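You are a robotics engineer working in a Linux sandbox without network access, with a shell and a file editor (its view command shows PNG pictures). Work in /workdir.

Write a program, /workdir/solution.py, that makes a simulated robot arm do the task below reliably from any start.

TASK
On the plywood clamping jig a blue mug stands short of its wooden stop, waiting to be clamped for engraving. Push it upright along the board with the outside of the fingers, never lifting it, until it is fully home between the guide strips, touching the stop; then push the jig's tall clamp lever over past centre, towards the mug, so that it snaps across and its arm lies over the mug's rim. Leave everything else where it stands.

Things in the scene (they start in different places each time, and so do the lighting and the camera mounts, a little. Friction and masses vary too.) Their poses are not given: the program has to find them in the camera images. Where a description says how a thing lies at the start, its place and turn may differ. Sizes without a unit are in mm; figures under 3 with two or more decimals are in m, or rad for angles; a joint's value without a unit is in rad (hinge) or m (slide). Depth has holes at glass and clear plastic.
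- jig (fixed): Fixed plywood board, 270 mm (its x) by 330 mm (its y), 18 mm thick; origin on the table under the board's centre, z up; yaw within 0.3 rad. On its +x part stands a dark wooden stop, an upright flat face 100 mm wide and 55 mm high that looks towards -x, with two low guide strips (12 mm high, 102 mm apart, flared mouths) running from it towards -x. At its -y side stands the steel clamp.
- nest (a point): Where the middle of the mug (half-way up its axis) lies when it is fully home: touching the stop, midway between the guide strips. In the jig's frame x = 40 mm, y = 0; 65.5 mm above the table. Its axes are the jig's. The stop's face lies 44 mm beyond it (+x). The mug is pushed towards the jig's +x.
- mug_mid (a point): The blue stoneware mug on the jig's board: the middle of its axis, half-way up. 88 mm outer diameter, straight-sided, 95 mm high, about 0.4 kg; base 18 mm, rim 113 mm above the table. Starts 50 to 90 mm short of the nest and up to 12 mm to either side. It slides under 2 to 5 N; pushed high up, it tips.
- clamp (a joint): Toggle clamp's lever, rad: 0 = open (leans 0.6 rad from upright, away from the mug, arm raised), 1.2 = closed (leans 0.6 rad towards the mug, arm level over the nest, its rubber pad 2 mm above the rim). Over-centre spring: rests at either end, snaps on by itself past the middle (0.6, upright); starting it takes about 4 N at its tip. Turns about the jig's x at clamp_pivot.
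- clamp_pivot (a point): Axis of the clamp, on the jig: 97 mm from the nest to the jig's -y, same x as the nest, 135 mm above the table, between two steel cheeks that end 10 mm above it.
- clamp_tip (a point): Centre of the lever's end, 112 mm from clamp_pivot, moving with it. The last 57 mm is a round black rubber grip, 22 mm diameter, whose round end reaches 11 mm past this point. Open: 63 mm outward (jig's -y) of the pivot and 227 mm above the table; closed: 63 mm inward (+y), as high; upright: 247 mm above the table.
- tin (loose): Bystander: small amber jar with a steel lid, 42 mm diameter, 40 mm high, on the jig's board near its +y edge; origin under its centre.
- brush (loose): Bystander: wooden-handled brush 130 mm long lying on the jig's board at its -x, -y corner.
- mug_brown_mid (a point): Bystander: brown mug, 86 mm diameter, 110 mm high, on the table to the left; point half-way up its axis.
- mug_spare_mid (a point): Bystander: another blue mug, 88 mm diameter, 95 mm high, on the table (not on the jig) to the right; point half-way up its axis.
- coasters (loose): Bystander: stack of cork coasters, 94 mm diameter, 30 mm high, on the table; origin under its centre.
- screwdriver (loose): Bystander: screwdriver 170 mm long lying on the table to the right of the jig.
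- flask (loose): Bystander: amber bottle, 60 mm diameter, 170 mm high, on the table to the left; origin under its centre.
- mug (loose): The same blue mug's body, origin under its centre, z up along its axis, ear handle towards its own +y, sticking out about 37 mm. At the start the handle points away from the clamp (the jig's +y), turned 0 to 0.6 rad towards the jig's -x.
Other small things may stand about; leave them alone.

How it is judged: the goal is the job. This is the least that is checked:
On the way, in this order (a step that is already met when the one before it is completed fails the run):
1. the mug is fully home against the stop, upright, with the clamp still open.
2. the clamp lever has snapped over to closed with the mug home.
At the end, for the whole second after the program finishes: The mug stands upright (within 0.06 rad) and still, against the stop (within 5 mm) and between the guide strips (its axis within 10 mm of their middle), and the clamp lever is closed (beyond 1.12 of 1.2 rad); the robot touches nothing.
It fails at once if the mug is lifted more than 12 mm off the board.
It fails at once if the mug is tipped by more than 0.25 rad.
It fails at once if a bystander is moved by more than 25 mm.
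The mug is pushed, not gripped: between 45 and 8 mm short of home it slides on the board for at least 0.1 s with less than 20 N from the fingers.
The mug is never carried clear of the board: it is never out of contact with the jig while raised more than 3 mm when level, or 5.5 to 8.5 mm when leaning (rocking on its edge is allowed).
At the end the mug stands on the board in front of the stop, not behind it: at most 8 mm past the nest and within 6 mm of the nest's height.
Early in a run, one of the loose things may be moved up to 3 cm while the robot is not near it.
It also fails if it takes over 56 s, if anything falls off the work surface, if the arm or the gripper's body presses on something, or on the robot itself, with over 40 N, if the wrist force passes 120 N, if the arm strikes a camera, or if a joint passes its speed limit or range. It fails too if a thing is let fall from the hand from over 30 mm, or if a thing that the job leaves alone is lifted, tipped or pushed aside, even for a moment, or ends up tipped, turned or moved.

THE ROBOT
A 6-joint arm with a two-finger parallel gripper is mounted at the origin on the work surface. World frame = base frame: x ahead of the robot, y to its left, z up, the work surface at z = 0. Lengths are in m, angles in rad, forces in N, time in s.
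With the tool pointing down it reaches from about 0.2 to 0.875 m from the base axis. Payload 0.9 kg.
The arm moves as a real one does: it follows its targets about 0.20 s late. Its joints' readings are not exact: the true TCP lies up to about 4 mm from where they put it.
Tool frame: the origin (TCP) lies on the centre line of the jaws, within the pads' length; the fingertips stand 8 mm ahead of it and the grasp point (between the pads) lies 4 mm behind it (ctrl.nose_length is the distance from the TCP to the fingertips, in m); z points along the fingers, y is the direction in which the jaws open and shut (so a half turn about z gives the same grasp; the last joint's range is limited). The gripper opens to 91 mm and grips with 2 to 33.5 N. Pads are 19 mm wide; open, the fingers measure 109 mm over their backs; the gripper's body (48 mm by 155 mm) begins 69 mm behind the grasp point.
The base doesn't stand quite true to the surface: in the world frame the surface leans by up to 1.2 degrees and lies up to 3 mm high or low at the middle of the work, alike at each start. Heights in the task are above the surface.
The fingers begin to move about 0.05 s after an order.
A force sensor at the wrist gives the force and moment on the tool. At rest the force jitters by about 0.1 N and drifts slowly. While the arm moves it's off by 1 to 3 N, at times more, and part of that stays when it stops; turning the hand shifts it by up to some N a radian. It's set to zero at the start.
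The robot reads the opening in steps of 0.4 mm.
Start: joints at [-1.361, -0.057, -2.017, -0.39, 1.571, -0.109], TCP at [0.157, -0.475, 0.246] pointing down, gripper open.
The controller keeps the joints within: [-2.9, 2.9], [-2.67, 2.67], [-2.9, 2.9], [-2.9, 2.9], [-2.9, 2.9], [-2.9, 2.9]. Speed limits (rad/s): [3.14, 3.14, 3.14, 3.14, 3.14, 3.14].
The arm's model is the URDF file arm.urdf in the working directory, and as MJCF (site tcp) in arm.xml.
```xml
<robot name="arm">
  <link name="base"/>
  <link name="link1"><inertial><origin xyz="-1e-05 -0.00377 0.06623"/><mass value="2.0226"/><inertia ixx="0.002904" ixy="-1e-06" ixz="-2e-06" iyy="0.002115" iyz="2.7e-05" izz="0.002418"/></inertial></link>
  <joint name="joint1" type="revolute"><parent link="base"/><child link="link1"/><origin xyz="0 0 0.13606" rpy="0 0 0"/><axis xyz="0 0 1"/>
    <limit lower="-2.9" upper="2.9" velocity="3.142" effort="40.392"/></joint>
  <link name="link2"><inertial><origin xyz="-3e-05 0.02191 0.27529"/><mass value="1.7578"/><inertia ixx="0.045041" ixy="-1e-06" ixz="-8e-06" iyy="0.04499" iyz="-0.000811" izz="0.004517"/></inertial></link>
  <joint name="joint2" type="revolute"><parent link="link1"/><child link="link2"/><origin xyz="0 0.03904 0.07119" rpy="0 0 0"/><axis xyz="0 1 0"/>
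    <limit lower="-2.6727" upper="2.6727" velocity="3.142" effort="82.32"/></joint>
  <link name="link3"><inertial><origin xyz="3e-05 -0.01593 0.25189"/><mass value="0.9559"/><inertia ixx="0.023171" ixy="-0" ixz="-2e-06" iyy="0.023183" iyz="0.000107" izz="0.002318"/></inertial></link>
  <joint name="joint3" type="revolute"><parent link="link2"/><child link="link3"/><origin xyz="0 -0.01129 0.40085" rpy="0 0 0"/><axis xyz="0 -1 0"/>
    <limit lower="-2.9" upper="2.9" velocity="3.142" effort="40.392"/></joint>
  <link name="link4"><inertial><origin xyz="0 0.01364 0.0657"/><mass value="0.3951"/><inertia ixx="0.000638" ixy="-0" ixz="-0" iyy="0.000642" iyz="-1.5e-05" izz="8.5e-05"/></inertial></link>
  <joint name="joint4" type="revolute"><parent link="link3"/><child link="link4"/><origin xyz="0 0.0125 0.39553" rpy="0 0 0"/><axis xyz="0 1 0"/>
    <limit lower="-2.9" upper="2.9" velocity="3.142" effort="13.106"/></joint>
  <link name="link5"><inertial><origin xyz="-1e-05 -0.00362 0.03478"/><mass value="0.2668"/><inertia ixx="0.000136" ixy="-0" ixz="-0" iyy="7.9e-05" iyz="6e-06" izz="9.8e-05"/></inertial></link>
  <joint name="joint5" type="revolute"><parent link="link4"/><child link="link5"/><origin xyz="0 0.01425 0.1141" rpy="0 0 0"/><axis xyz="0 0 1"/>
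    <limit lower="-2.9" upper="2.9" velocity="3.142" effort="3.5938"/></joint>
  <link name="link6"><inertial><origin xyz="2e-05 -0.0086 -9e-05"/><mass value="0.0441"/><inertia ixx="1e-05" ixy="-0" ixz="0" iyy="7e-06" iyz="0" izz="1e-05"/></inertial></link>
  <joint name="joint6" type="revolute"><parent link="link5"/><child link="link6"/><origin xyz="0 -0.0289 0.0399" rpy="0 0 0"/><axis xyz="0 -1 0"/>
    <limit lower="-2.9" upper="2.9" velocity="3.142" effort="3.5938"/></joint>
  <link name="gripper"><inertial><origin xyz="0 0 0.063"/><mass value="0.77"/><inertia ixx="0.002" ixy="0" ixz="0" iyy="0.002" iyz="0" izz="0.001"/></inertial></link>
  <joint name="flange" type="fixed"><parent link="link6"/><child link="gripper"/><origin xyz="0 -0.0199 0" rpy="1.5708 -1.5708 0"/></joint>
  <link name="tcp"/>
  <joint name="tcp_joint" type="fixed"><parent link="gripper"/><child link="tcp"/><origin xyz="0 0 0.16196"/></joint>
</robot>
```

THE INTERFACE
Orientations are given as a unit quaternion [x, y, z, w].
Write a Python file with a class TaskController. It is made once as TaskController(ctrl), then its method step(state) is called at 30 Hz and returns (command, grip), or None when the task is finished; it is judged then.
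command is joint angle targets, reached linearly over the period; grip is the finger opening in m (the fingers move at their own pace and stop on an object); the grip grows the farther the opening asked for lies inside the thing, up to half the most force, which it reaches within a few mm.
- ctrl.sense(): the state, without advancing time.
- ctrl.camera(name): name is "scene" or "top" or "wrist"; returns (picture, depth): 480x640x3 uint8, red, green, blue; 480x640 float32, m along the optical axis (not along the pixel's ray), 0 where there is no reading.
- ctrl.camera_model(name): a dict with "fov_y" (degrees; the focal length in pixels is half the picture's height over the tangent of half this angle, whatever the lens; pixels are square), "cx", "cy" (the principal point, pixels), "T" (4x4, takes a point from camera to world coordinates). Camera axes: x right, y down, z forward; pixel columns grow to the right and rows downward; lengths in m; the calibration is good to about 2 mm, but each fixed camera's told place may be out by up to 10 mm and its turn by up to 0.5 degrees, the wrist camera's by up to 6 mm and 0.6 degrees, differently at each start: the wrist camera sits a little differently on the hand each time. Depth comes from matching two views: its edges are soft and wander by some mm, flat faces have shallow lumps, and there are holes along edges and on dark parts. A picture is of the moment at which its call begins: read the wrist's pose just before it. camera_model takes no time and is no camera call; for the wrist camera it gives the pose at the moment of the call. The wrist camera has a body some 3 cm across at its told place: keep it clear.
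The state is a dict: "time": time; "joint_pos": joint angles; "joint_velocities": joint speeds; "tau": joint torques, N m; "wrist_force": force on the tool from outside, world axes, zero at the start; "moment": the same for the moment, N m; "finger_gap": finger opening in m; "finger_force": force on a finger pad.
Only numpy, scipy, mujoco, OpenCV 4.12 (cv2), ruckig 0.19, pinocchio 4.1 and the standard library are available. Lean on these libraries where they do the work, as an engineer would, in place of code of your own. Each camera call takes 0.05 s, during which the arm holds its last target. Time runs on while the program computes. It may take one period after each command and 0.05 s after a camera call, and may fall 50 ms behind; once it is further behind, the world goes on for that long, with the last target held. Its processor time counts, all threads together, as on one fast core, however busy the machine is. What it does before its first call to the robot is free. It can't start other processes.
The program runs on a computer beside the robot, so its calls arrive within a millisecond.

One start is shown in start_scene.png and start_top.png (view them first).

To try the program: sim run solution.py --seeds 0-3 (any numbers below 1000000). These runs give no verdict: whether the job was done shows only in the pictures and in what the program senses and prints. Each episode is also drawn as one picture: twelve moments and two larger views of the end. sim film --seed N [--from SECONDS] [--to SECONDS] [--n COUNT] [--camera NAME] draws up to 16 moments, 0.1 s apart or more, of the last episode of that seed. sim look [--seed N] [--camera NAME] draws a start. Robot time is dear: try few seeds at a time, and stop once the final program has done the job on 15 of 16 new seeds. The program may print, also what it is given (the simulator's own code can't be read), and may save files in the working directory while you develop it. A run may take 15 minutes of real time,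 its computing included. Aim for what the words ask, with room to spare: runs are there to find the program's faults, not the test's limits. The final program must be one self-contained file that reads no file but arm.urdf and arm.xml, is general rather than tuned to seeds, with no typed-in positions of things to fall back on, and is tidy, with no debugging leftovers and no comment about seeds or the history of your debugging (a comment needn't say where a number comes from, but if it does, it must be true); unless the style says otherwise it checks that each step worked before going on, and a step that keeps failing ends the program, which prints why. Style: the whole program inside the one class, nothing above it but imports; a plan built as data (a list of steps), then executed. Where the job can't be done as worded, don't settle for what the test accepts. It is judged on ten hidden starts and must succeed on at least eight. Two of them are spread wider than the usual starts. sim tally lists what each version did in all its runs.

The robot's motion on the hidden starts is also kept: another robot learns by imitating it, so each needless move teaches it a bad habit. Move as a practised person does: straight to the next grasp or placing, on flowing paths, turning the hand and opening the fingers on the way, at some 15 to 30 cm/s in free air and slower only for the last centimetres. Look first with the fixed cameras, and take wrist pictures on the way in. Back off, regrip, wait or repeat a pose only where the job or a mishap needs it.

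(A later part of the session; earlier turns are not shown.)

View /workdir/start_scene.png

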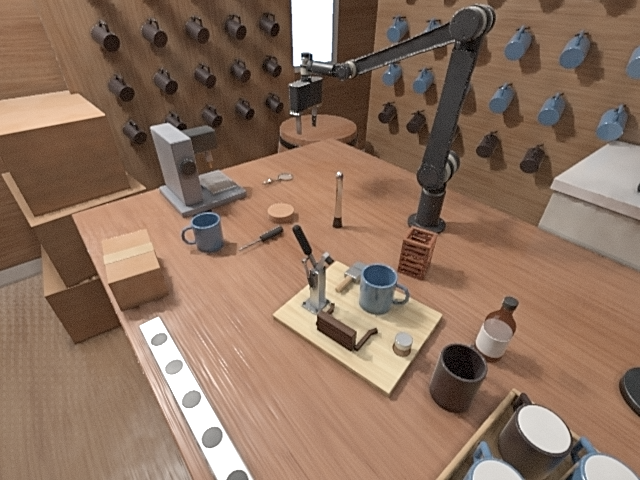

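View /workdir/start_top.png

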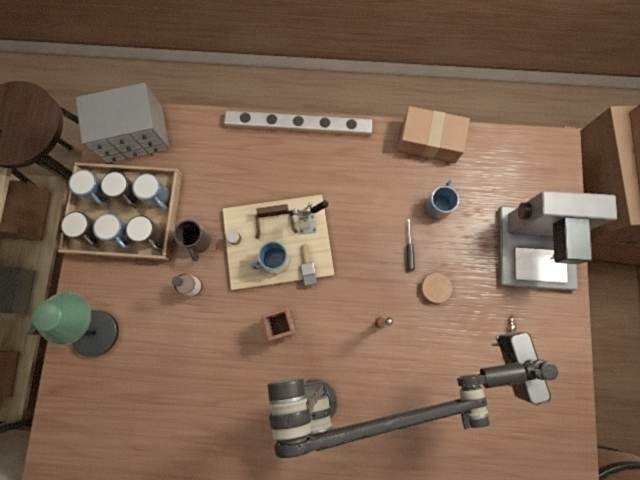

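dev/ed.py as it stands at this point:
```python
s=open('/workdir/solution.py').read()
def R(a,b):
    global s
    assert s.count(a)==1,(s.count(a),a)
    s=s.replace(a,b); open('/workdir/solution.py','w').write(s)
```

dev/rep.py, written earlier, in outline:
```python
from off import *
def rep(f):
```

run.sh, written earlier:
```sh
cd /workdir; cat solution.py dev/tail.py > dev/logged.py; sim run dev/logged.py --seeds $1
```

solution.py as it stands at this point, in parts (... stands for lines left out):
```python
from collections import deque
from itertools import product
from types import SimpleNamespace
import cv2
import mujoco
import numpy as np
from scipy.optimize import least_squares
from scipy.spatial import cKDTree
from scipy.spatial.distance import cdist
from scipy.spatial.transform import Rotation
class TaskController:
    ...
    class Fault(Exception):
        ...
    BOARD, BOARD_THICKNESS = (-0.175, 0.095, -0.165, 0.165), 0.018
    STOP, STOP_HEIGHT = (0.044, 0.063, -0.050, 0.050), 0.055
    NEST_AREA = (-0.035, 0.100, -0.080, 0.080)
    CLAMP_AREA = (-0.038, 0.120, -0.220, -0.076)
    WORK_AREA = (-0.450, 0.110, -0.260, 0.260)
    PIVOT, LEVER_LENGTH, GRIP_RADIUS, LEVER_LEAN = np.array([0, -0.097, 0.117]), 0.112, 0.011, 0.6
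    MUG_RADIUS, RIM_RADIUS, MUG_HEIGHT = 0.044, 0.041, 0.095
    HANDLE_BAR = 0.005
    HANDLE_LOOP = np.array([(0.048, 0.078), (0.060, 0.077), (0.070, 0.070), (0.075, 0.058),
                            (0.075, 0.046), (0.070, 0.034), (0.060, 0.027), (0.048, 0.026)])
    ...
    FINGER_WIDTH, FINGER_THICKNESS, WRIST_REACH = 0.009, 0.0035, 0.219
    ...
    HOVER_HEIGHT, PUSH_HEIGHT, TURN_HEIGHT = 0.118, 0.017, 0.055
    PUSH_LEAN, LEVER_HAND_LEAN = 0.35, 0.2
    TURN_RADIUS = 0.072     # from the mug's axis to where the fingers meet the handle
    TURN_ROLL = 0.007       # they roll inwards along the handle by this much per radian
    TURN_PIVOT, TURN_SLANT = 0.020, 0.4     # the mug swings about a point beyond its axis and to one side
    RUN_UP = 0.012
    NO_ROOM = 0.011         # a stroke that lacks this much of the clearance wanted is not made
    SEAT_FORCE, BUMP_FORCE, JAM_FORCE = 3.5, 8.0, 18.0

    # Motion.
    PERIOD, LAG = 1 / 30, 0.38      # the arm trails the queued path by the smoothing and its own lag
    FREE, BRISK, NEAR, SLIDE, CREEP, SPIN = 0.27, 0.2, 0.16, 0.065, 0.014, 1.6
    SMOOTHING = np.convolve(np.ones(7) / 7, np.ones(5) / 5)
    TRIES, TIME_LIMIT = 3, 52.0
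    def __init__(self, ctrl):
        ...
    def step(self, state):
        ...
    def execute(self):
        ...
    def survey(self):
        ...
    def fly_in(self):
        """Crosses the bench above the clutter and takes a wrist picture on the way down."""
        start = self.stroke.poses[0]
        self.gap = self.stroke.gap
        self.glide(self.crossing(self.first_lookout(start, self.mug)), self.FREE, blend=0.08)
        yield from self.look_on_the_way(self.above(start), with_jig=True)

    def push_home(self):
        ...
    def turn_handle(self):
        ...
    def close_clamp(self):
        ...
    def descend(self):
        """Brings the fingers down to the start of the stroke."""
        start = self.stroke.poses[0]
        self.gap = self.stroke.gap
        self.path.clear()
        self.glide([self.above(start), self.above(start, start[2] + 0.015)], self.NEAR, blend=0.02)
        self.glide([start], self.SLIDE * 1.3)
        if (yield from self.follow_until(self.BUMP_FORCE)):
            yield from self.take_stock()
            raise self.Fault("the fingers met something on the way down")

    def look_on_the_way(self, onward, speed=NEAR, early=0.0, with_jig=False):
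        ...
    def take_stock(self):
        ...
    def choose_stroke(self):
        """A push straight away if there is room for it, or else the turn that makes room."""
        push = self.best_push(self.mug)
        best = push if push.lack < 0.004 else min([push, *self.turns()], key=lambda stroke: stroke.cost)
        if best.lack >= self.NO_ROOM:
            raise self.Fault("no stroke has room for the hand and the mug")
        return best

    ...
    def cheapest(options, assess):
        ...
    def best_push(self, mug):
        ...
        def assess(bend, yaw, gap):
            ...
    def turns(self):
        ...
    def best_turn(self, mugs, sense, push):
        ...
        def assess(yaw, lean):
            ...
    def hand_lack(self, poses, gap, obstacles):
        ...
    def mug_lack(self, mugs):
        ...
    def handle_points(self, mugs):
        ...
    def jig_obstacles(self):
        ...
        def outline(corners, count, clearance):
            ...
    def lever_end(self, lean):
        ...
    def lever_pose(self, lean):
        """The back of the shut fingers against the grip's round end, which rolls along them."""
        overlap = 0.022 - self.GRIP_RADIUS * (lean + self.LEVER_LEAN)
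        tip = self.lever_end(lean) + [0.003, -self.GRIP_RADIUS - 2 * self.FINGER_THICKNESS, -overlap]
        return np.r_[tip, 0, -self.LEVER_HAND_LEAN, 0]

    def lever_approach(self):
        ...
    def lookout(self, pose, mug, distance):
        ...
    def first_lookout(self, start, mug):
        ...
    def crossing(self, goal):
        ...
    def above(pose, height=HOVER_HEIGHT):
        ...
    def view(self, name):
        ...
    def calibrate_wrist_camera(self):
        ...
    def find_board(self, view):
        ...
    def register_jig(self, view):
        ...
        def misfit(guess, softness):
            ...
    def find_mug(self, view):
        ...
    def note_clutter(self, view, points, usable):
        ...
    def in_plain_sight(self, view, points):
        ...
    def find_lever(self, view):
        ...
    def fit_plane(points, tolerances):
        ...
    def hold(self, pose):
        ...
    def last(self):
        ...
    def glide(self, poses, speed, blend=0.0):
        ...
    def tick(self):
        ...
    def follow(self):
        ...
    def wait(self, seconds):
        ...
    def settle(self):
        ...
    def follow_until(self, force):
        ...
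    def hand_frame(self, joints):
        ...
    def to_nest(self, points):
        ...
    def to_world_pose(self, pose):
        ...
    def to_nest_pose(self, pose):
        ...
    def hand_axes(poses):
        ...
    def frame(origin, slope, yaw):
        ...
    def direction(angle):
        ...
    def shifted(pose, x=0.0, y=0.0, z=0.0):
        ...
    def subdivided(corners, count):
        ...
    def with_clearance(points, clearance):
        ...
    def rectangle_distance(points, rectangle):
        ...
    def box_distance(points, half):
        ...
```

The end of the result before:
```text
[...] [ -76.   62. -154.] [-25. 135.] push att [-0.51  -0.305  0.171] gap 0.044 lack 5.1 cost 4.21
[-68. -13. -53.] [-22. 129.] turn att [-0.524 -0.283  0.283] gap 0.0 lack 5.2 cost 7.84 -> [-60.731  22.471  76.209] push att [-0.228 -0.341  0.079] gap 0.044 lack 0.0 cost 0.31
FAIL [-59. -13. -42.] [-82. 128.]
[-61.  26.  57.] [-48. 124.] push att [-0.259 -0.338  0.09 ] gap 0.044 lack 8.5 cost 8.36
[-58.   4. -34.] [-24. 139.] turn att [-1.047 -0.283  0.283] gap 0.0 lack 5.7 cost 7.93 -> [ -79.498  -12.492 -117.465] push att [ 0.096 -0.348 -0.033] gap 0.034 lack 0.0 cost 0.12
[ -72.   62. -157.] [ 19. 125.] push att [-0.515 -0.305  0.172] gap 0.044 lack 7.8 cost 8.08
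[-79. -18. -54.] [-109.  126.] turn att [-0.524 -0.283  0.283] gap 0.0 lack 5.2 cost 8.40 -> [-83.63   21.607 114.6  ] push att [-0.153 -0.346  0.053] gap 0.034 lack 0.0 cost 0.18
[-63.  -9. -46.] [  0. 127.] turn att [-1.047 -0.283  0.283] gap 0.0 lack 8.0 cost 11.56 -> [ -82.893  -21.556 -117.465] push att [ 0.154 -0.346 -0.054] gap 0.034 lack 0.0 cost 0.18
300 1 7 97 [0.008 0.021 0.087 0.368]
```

```bash
cd /workdir; mkdir -p dev/old; mv dev/r_* dev/old; sh dev/run.sh 5-10 | grep -v drawn
```

```text
seed 5: ran (16.11 s, 0.11 s of it while the program computed)
  peaks (forces smoothed over 0.04 s; joint_speed as a share of its limit): {'wrist_N': 15.41, 'joint_speed': 0.35}
  printed:
    0.00 mug [-91.   32.7  35.3] nest [0.684 0.024 0.018] 69
        turn att [-0.524  0.     0.   ] gap 0.0 lack 1.4 cost 3.16 -> [-99.  44.  76.] 0.016s
    3.41 mug [-90.6  31.9  35.2] nest [0.684 0.027 0.015] 92
        turn att [-0.524  0.     0.   ] gap 0.0 lack 1.5 cost 3.07 -> [-98.  44.  76.] 0.012s
    6.16 mug [-97.   42.8  74. ] nest [0.684 0.027 0.015] 102
        push att [-0.241 -0.34   0.083] gap 0.044 lack 1.1 cost 0.45 0.000s
    10.68 mug [ 0.2 -0.7 72.3] nest [0.684 0.027 0.015] 101
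    lever 0.5917197191349555
    done: the mug is home and the clamp is closed
    /workdir/dev/r_684_27_15640.pkl
seed 6: ran (16.27 s, 0.1 s of it while the program computed)
  peaks (forces smoothed over 0.04 s; joint_speed as a share of its limit): {'wrist_N': 13.65, 'joint_speed': 0.33}
  printed:
    0.00 mug [-98.   29.6 -13.4] nest [0.497 0.099 0.02 ] 85
        turn att [ 0.  -0.2  0. ] gap 0.0 lack 0.4 cost 2.97 -> [-105.   11.  -74.] 0.016s
    3.13 mug [-96.1  28.7 -14.4] nest [0.495 0.102 0.019] 118
        turn att [ 0.  -0.2  0. ] gap 0.0 lack 2.1 cost 2.99 -> [-103.   10.  -74.] 0.025s
    6.38 mug [-100.1   12.5  -72.4] nest [0.495 0.102 0.019] 124
        push att [-0.08  -0.349  0.028] gap 0.034 lack 0.0 cost 0.06 0.002s
    10.83 mug [ -0.9   0.4 -77.2] nest [0.495 0.102 0.019] 127
    lever 0.58963247329842
    done: the mug is home and the clamp is closed
    /workdir/dev/r_495_102_15642.pkl
seed 7: ran (13.48 s, 0.1 s of it while the program computed)
  peaks (forces smoothed over 0.04 s; joint_speed as a share of its limit): {'wrist_N': 13.84, 'joint_speed': 0.29}
  printed:
    0.00 mug [-95.7  33.4 169.3] nest [0.624 0.138 0.013] 102
        push att [-0.196 -0.343  0.068] gap 0.034 lack 0.0 cost 0.25 0.000s
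    3.40 mug [-99.4  34.8 173.6] nest [0.622 0.138 0.017] 134
        push att [-0.195 -0.343  0.068] gap 0.044 lack 0.0 cost 0.27 0.004s
    8.05 mug [ -1.7   0.1 169.7] nest [0.622 0.138 0.017] 136
    lever 0.579738318599115
    done: the mug is home and the clamp is closed
    /workdir/dev/r_622_138_15635.pkl
seed 8: ran (16.6 s, 0.13 s of it while the program computed)
  peaks (forces smoothed over 0.04 s; joint_speed as a share of its limit): {'wrist_N': 15.6, 'joint_speed': 0.23}
  printed:
    0.00 mug [-96.9  27.6 -31.2] nest [0.642 0.242 0.025] 109
        turn att [-0.524 -0.2    0.   ] gap 0.0 lack 0.6 cost 2.84 -> [-104.   15.  -74.] 0.012s
    3.77 mug [-96.2  23.8 -33.7] nest [0.641 0.249 0.018] 139
        turn att [-0.524 -0.2    0.   ] gap 0.0 lack 1.2 cost 2.56 -> [-103.   12.  -74.] 0.011s
    6.68 mug [-99.5  14.5 -73.3] nest [0.641 0.249 0.018] 141
        push att [-0.096 -0.348  0.034] gap 0.034 lack 0.0 cost 0.08 0.003s
    11.17 mug [  0.2  -0.9 -78.5] nest [0.641 0.249 0.018] 140
    lever 0.5885243953063524
    done: the mug is home and the clamp is closed
    /workdir/dev/r_641_249_15643.pkl
seed 9: ran (16.07 s, 0.07 s of it while the program computed)
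  peaks (forces smoothed over 0.04 s; joint_speed as a share of its limit): {'wrist_N': 14.47, 'joint_speed': 0.33}
  printed:
    0.00 mug [-98.5   4.5  14.4] nest [0.65  0.04  0.022] 84
        turn att [-0.524 -0.2    0.   ] gap 0.0 lack 0.0 cost 3.18 -> [-106.   23.   76.] 0.008s
    3.03 mug [-97.2   2.3  16.3] nest [0.639 0.035 0.019] 110
        turn att [-0.524 -0.2    0.   ] gap 0.0 lack 0.1 cost 2.76 -> [-105.   21.   76.] 0.008s
    6.18 mug [-102.9   19.8   72.5] nest [0.639 0.035 0.019] 117
        push att [-0.142 -0.346  0.049] gap 0.034 lack 0.0 cost 0.12 0.003s
    10.63 mug [-0.3 -1.8 69.3] nest [0.639 0.035 0.019] 119
    lever 0.5921701785643374
    done: the mug is home and the clamp is closed
    /workdir/dev/r_639_35_15662.pkl
seed 10: ran (12.65 s, 0.13 s of it while the program computed)
  peaks (forces smoothed over 0.04 s; joint_speed as a share of its limit): {'wrist_N': 13.81, 'joint_speed': 0.26}
  printed:
    0.00 mug [ -98.4   32.  -100.6] nest [ 0.577 -0.094  0.015] 78
        push att [-0.173 -0.345  0.06 ] gap 0.034 lack 0.0 cost 0.21 0.004s
    2.60 mug [-103.3   33.6  -99. ] nest [ 0.583 -0.098  0.012] 103
        push att [-0.172 -0.345  0.06 ] gap 0.034 lack 0.0 cost 0.21 0.000s
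    7.22 mug [ -1.3   1.7 -99.8] nest [ 0.583 -0.098  0.012] 108
    lever 0.5910649516748272
    done: the mug is home and the clamp is closed
    /workdir/dev/r_583_-98_15659.pkl
6 run
```

```bash
cd /workdir; python3 dev/rep.py dev/r_684_27* dev/r_622_138*; cp dev/d.png dev/d1.png; python3 dev/rep.py dev/r_495* dev/r_583*; ls pics; sim film --seed 6 --from 3 --to 7.5 --n 16 --camera scene
```

View /workdir/dev/d1.png

View /workdir/dev/d.png

```text
film_13_3.png
film_14_3.png
film_15_3.png
film_18_0.png
film_18_1.png
film_18_2.png
film_19_4.png
film_61_10.png
film_61_5.png
film_61_6.png
film_61_7.png
film_61_8.png
film_61_9.png
part_0_3.png
part_1_3.png
picture: /workdir/pics/part_2_6.png
```

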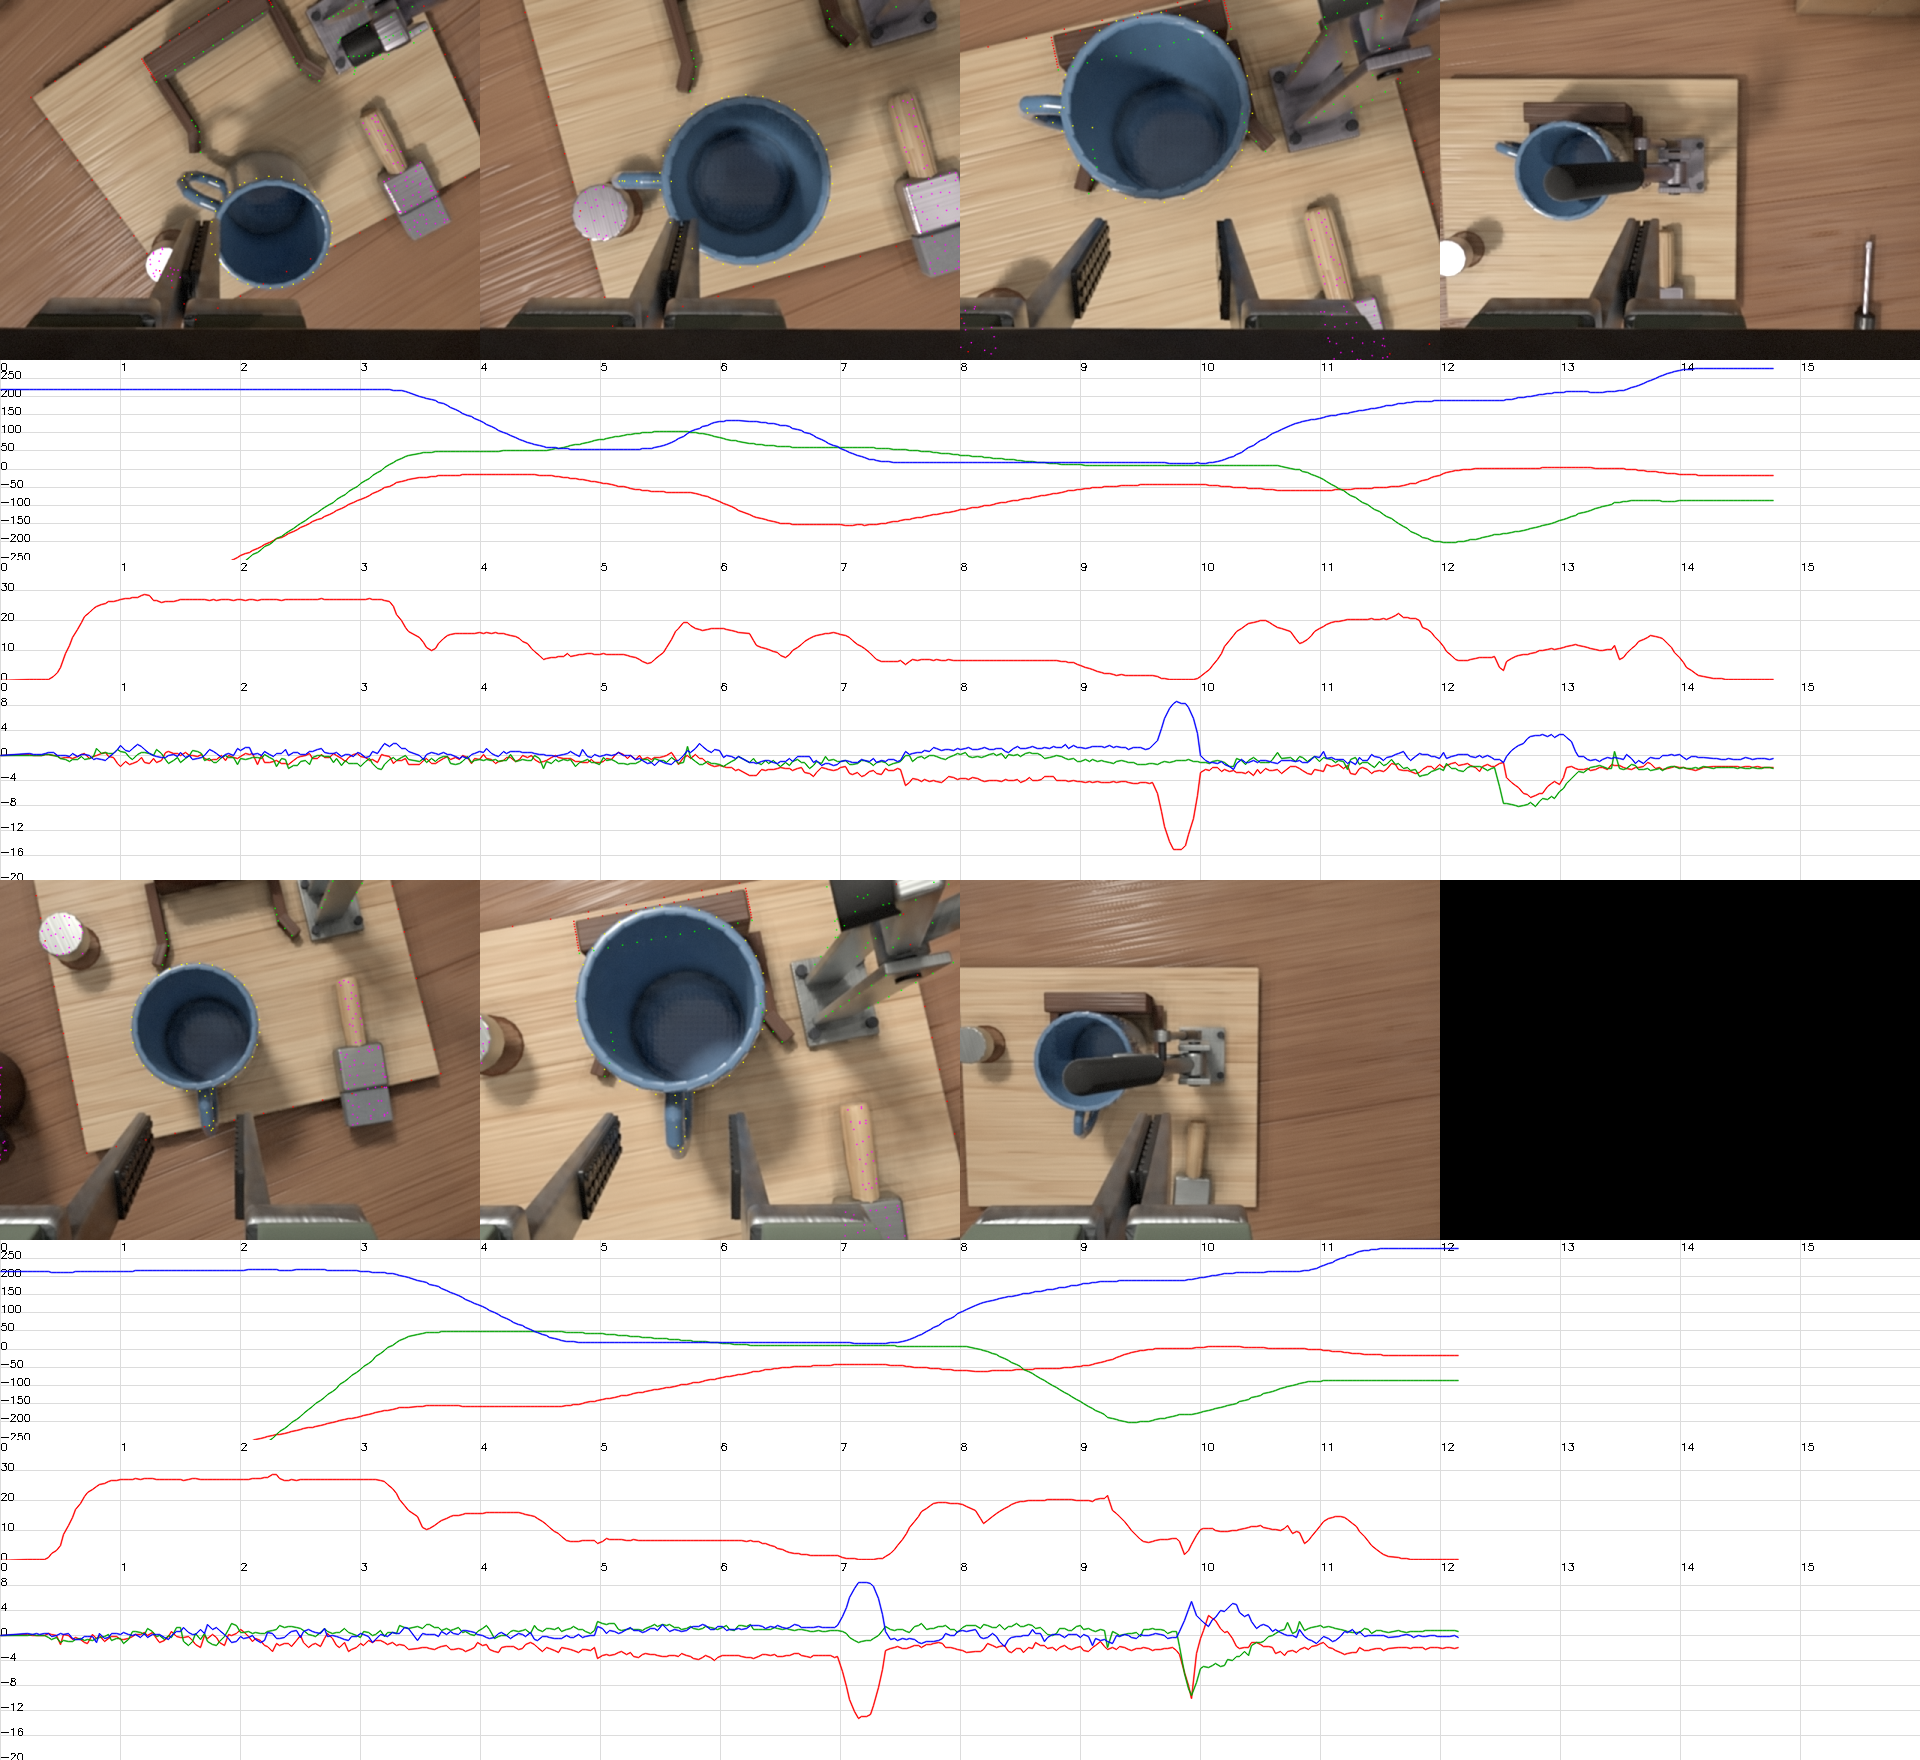

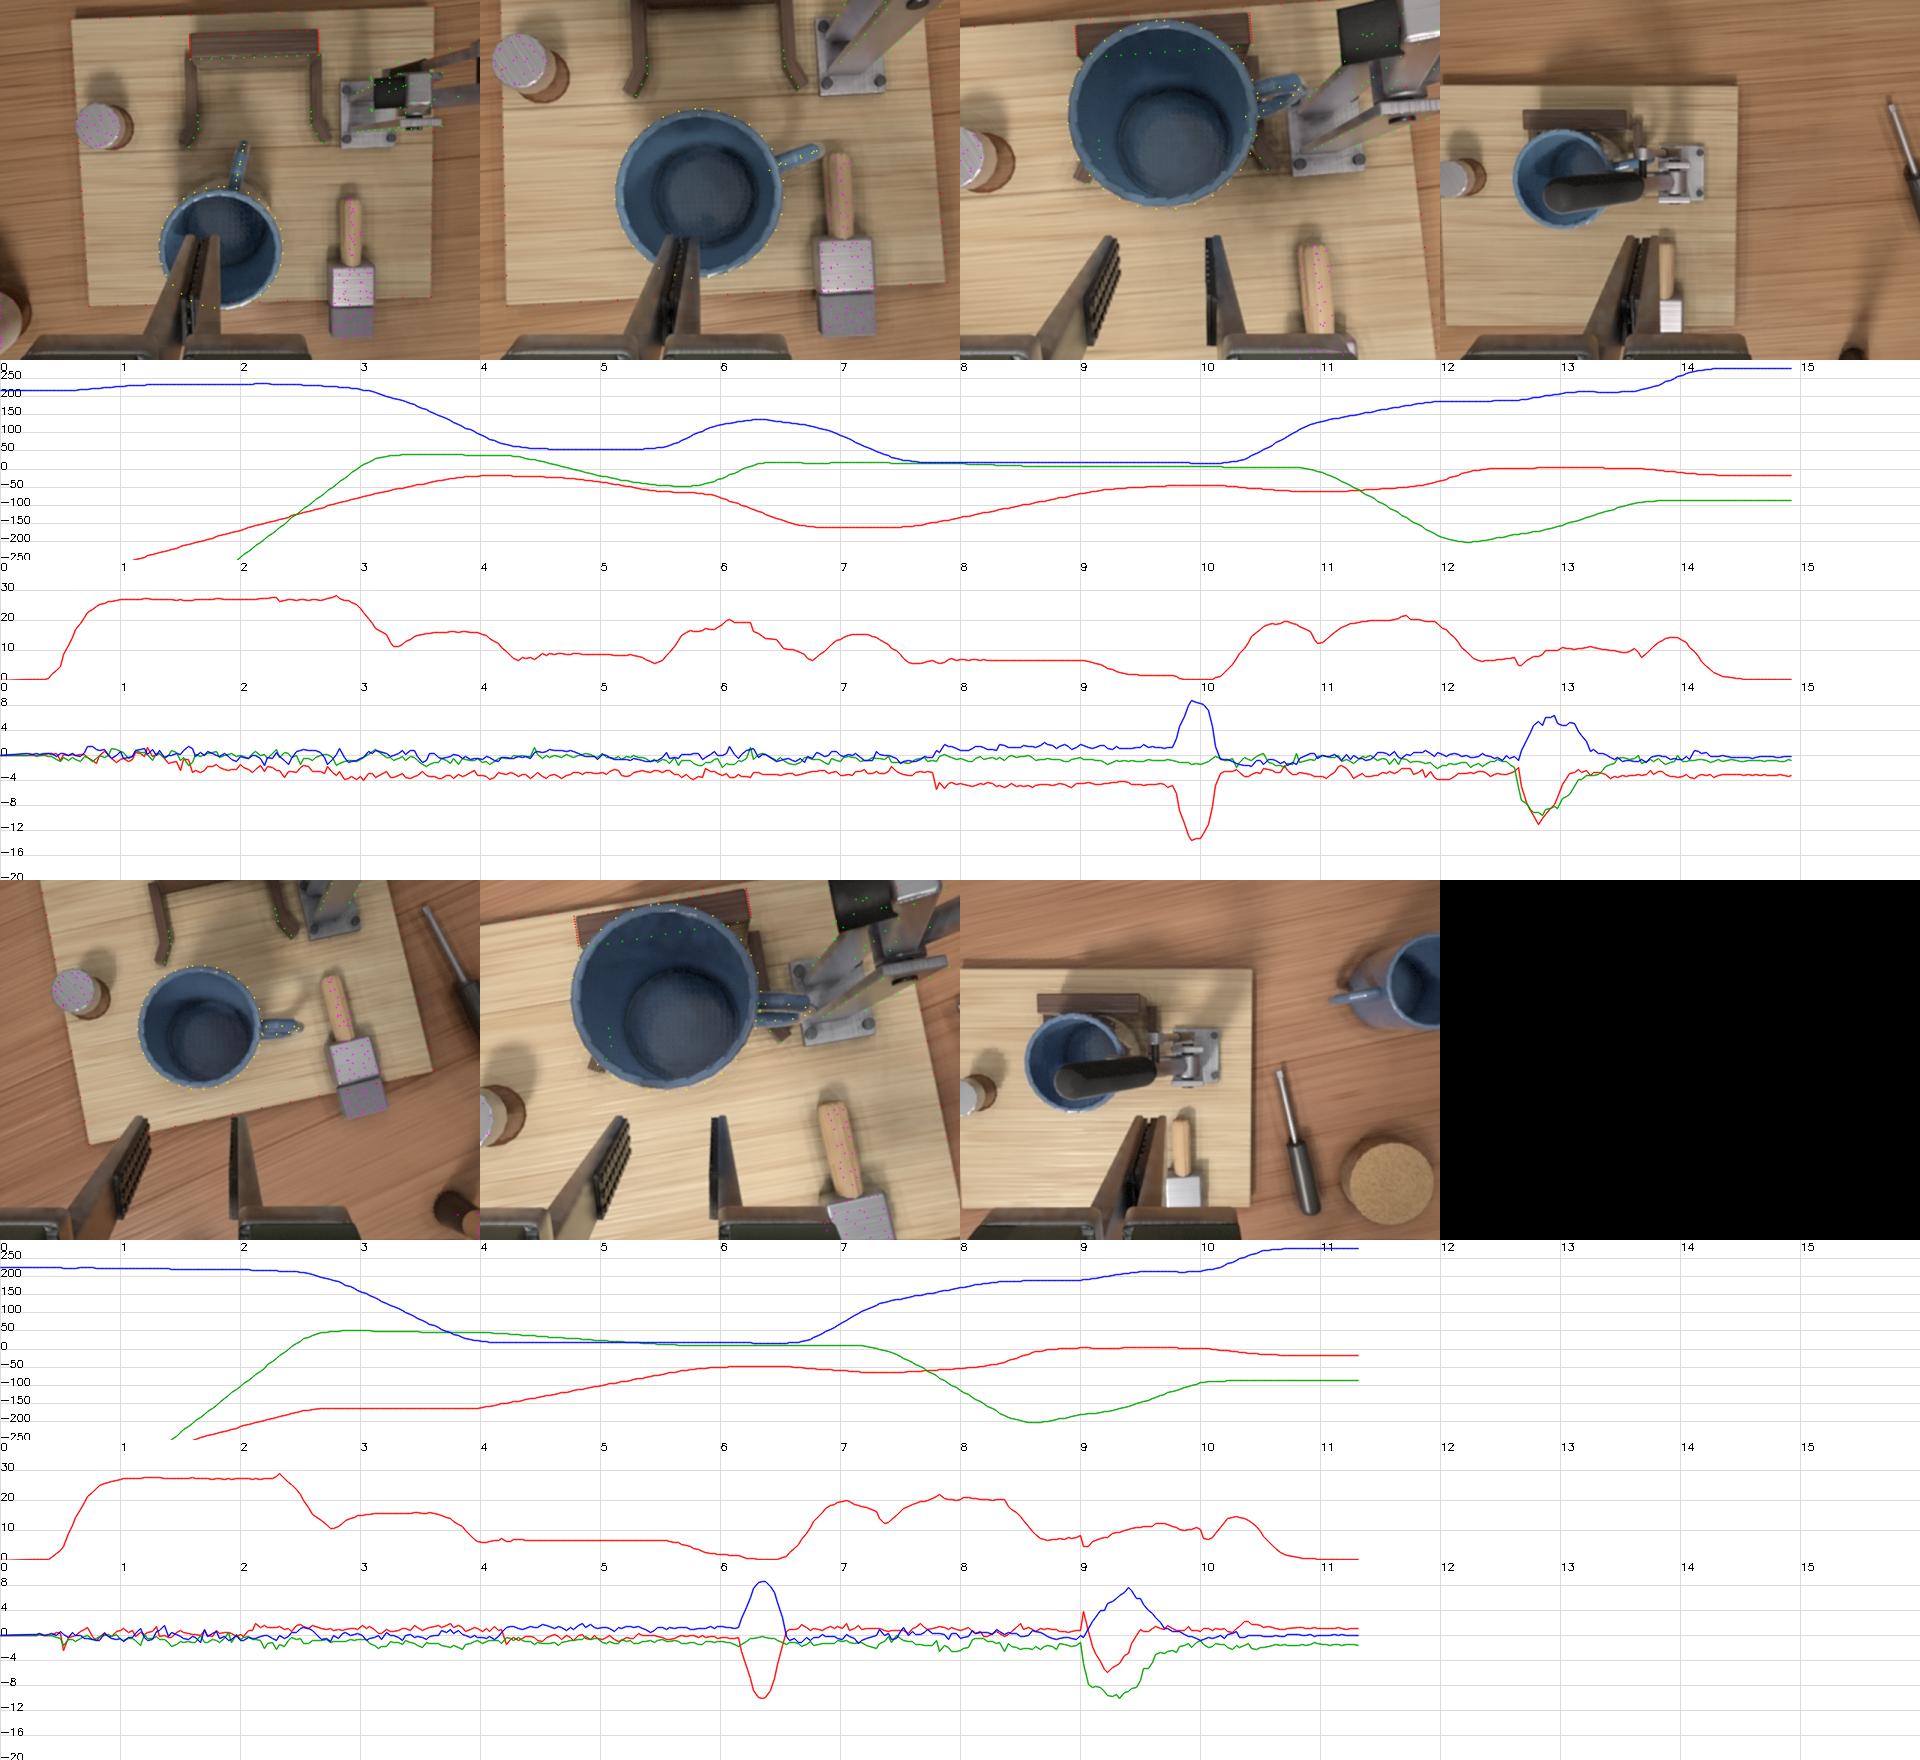

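```bash
cd /workdir; python3 - <<'E'
import sys; sys.path.insert(0,'dev')
import ed
from ed import R
R("3.5, 8.0, 18.0","3.5, 8.0, 24.0")
R("[0.003, -self.GRIP_RADIUS - 2 * self.FINGER_THICKNESS, -overlap]","[overlap * self.LEVER_HAND_LEAN,\n                                      -self.GRIP_RADIUS - 2 * self.FINGER_THICKNESS, -overlap]")
R('''        best = push if push.lack < 0.004 else min([push, *self.turns()], key=lambda stroke: stroke.cost)
        if best.lack >= self.NO_ROOM:
            raise self.Fault("no stroke has room for the hand and the mug")
        return best
''','''        return push if push.lack < 0.004 else min([push, *self.turns()], key=lambda stroke: stroke.cost)
''')
R('''        start = self.stroke.poses[0]
        self.gap = self.stroke.gap
        self.path.clear()
''','''        if self.stroke.lack >= self.NO_ROOM:
            yield from self.take_stock()
            raise self.Fault("no stroke has room for the hand and the mug")
        start = self.stroke.poses[0]
        self.gap = self.stroke.gap
        self.path.clear()
''')
t=open('dev/tail.py').read()
t=t.replace("            f=f'/work","            s.ctrl.camera('top'); end=s.ctrl.pics.pop(); s.ctrl.pics[1]['end']=end['top']\n            f=f'/work")
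open('dev/tail.py','w').write(t)
E
cat > dev/audit.py <<'E'
from rep import *
from scipy.spatial.transform import Rotation as Ro
ims=[]
for f in sys.argv[1:]:
    t,tr,pics,T,P,Cm,F,V=rep(f); t.ctrl.d={**pics[0],**pics[1]}; t.state=tr[0][0]; t.calibrate_wrist_camera()
    poses=[]
    for x,p in zip(tr,P):
        R=t.nest[:3,:3].T@t.hand_frame(x[0]['joint_pos'])[1]; u=-R[:,2]; a=np.arccos(u[2]); l=u[:2]/max(np.sin(a),1e-9)*a
        R0=Ro.from_rotvec([l[1],-l[0],0]).as_matrix()@R; poses.append([*p,np.arctan2(R0[1,0],R0[0,0]),*l])
    poses=np.array(poses); G=[x[0]['finger_gap'] for x in tr]
    est=[p for p in pics[2:] if 'est' in p]; tl=est[-1]['state']['time']
    def clr(ob,sel):
        c=[(.1-t.hand_lack(poses[i:i+1],G[i],t.with_clearance(ob[:,:3],.1)),T[i]) for i in np.flatnonzero(sel)]; c=min(c); return f'{c[0]*1e3:.0f}@{c[1]:.1f}'
    fx=t.fixtures.copy(); bench=t.to_nest(cloud(*pics[1]['top'])[pics[1]['top'][1]>0]); bench=bench[(bench[:,2]>.06)&(bench[:,2]<.24)&(t.rectangle_distance(bench,t.BOARD)>.05)&(np.linalg.norm(bench[:,:2]-P[0,:2],axis=1)>.14)&(np.linalg.norm(bench[:,:2]-t.to_nest(np.zeros(3))[:2],axis=1)>.15)&(np.linalg.norm(bench[:,:2],axis=1)<.7)][::3]
    o=f"{f[4:]} fixtures {clr(fx[:-9],T<tl+1.3)} lever-axis {clr(fx[-9:],T<tl+1.3)} loose {clr(est[0]['est'][2],T>0)} bench {clr(bench,np.arange(len(T))%3==0)}"
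    if len(est)>2:
        m=est[1]['est'][1]; rim=np.c_[m[:2]+.044*t.direction(np.arange(0,6.28,.1)),np.full(63,.095)]; t1=est[1]['state']['time']; i0=np.flatnonzero((T<t1)&(P[:,2]<.06))[-1]
        o+=f" rim after turn {clr(rim,(T>=T[i0])&(T<t1+1))}"
    print(o, 'Vmax %.2f'%V.max())
    if 'end' in pics[1]:
        a,b=[cv2.cvtColor(i,cv2.COLOR_RGB2GRAY) for i in(pics[1]['top'][0],pics[1]['end'][0])]
        ims.append(cv2.resize(np.dstack([a,a,b])[110:370,120:520],(640,416),interpolation=cv2.INTER_CUBIC))
if ims:
    ims+=[ims[0]*0]*(-len(ims)%3); cv2.imwrite('/workdir/dev/d.png',np.vstack([np.hstack(ims[i:i+3]) for i in range(0,len(ims),3)]))
E
python3 dev/audit.py dev/r_*; mv dev/r_* dev/old; sh dev/run.sh 38-43 | grep -v drawn;  python3 dev/audit.py dev/r_*
```

View /workdir/dev/d.png

```text
r_495_102_15642.pkl fixtures 9@4.5 lever-axis 31@4.9 loose 48@5.5 bench 53@1.7 rim after turn 9@5.5 Vmax 0.28
r_583_-98_15659.pkl fixtures 23@6.3 lever-axis 32@8.4 loose 60@6.3 bench 46@4.2 Vmax 0.29
r_622_138_15635.pkl fixtures 18@7.5 lever-axis 32@9.3 loose 61@4.9 bench 48@1.8 Vmax 0.28
r_639_35_15662.pkl fixtures 17@4.3 lever-axis 30@11.9 loose 39@5.5 bench 44@7.7 rim after turn 10@6.8 Vmax 0.28
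r_641_249_15643.pkl fixtures 11@5.2 lever-axis 32@12.4 loose 52@10.4 bench 48@7.9 rim after turn 11@7.3 Vmax 0.28
r_684_27_15640.pkl fixtures 20@10.1 lever-axis 32@11.9 loose 27@5.4 bench 69@7.4 rim after turn 9@6.8 Vmax 0.29
seed 38: ran (15.8 s, 0.18 s of it while the program computed)
  peaks (forces smoothed over 0.04 s; joint_speed as a share of its limit): {'wrist_N': 16.71, 'joint_speed': 0.32}
  printed:
    0.00 mug [-82.7  -9.4 -36.2] nest [0.61  0.104 0.018] 89
        turn att [-0.524 -0.4    0.   ] gap 0.0 lack 1.7 cost 3.75 -> [-90. -21. -74.] 0.036s
    3.18 mug [-85.2  -9.  -37.5] nest [0.597 0.097 0.017] 115
        turn att [-0.524 -0.4    0.   ] gap 0.0 lack 1.2 cost 3.02 -> [-92. -20. -74.] 0.018s
    6.07 mug [-81.4 -16.5 -80.9] nest [0.597 0.097 0.017] 118
        push att [ 0.136 -0.347 -0.047] gap 0.034 lack 1.1 cost 0.28 0.002s
    10.38 mug [  0.6   2.  -82.2] nest [0.597 0.097 0.017] 121
    lever 0.589764401022874
    done: the mug is home and the clamp is closed
    /workdir/dev/r_597_97_15767.pkl
seed 39: ran (15.65 s, 0.23 s of it while the program computed)
  peaks (forces smoothed over 0.04 s; joint_speed as a share of its limit): {'wrist_N': 12.56, 'joint_speed': 0.56}
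  printed:
    0.00 mug [-67.2   4.9  16.6] nest [ 0.504 -0.014  0.021] 71
        turn att [-1.047 -0.141  0.141] gap 0.0 lack 0.0 cost 3.39 -> [-75.  23.  76.] 0.028s
    2.83 mug [-68.1   3.9  18.4] nest [ 0.502 -0.01   0.014] 86
        turn att [-1.047 -0.141  0.141] gap 0.0 lack 0.0 cost 3.16 -> [-76.  22.  76.] 0.010s
    6.12 mug [-72.2  21.1  75.2] nest [ 0.502 -0.01   0.014] 101
        push att [-0.177 -0.345  0.062] gap 0.034 lack 0.0 cost 0.21 0.003s
    10.17 mug [-0.1 -2.1 72.2] nest [ 0.502 -0.01   0.014] 104
    lever 0.5919654576833819
    done: the mug is home and the clamp is closed
    /workdir/dev/r_502_-10_15768.pkl
seed 40: ran (12.39 s, 0.06 s of it while the program computed)
  peaks (forces smoothed over 0.04 s; joint_speed as a share of its limit): {'wrist_N': 14.08, 'joint_speed': 0.25}
  printed:
    0.00 mug [-85.   -8.7 138.8] nest [ 0.594 -0.017  0.01 ] 71
        push att [ 0.101 -0.348 -0.035] gap 0.034 lack 0.2 cost 0.13 0.004s
    2.66 mug [-90.2  -8.3 139.1] nest [ 0.61  -0.007  0.01 ] 103
        push att [ 0.175 -0.345 -0.061] gap 0.034 lack 0.0 cost 0.17 0.007s
    6.97 mug [ -0.8   1.5 142.1] nest [ 0.61  -0.007  0.01 ] 105
    lever 0.5785382554656436
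    done: the mug is home and the clamp is closed
    /workdir/dev/r_610_-7_15767.pkl
seed 41: ran (13.27 s, 0.07 s of it while the program computed)
  peaks (forces smoothed over 0.04 s; joint_speed as a share of its limit): {'wrist_N': 15.37, 'joint_speed': 0.31}
  printed:
    0.00 mug [-92.2   9.4  90. ] nest [0.553 0.185 0.019] 55
        push att [-0.082 -0.349  0.029] gap 0.034 lack 0.0 cost 0.06 0.004s
    3.13 mug [-96.4   7.4  93.8] nest [0.559 0.179 0.019] 97
        push att [-0.06  -0.349  0.021] gap 0.034 lack 0.0 cost 0.05 0.000s
    7.82 mug [-0.2 -0.2 92.6] nest [0.559 0.179 0.019] 99
    lever 0.5832187329013951
    done: the mug is home and the clamp is closed
    /workdir/dev/r_559_179_15764.pkl
seed 42: ran (16.63 s, 0.32 s of it while the program computed)
  peaks (forces smoothed over 0.04 s; joint_speed as a share of its limit): {'wrist_N': 16.34, 'joint_speed': 0.36}
  printed:
    0.00 mug [-86.8   2.9 -12.1] nest [0.694 0.078 0.025] 70
        turn att [-0.524 -0.141  0.141] gap 0.0 lack 3.0 cost 4.46 -> [-94. -17. -74.] 0.120s
    3.55 mug [-89.3   5.3 -12.4] nest [0.692 0.085 0.018] 97
        turn att [-0.524 -0.141  0.141] gap 0.0 lack 3.0 cost 4.04 -> [-97. -14. -74.] 0.183s
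    6.87 mug [-96.3 -11.2 -69.8] nest [0.692 0.085 0.018] 101
        push att [ 0.106 -0.348 -0.037] gap 0.034 lack 0.0 cost 0.09 0.002s
    11.18 mug [ -0.7   2.8 -71.3] nest [0.692 0.085 0.018] 103
    lever 0.5892191072823894
    done: the mug is home and the clamp is closed
    /workdir/dev/r_692_85_15789.pkl
seed 43: ran (16.47 s, 0.48 s of it while the program computed)
  peaks (forces smoothed over 0.04 s; joint_speed as a share of its limit): {'wrist_N': 14.35, 'joint_speed': 0.39}
  printed:
    0.00 mug [-56.8   3.9 -33.6] nest [0.503 0.001 0.02 ] 66
        turn att [-1.047 -0.283  0.283] gap 0.0 lack 5.8 cost 8.00 -> [ -78.  -12. -117.] 0.376s
    2.93 mug [-59.2   3.1 -29.6] nest [ 0.507 -0.006  0.018] 87
        turn att [-0.524 -0.283  0.283] gap 0.0 lack 6.3 cost 8.37 -> [ -81.  -14. -117.] 0.260s
    6.83 mug [ -78.6  -16.4 -113.8] nest [ 0.507 -0.006  0.018] 94
        push att [ 0.141 -0.347 -0.049] gap 0.034 lack 0.0 cost 0.16 0.003s
    11.05 mug [   0.5   -0.5 -116.7] nest [ 0.507 -0.006  0.018] 93
    lever 0.5876267073376138
    done: the mug is home and the clamp is closed
    /workdir/dev/r_507_-6_15791.pkl
6 run
r_502_-10_15768.pkl fixtures 20@9.0 lever-axis 28@11.4 loose 49@9.5 bench 100@0.0 rim after turn 10@5.5 Vmax 0.29
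r_507_-6_15791.pkl fixtures 5@4.1 lever-axis 28@12.2 loose 21@8.0 bench 100@0.0 rim after turn 3@6.0 Vmax 0.28
r_559_179_15764.pkl fixtures 17@7.3 lever-axis 32@9.0 loose 58@5.1 bench 32@5.7 Vmax 0.28
r_597_97_15767.pkl fixtures 14@4.9 lever-axis 26@4.8 loose 18@7.2 bench 43@8.3 rim after turn 8@5.2 Vmax 0.27
r_610_-7_15767.pkl fixtures 15@6.4 lever-axis 31@8.1 loose 33@4.0 bench 40@4.5 Vmax 0.27
r_692_85_15789.pkl fixtures 13@5.6 lever-axis 27@5.9 loose 23@8.2 bench 54@8.1 rim after turn 9@6.0 Vmax 0.28
```

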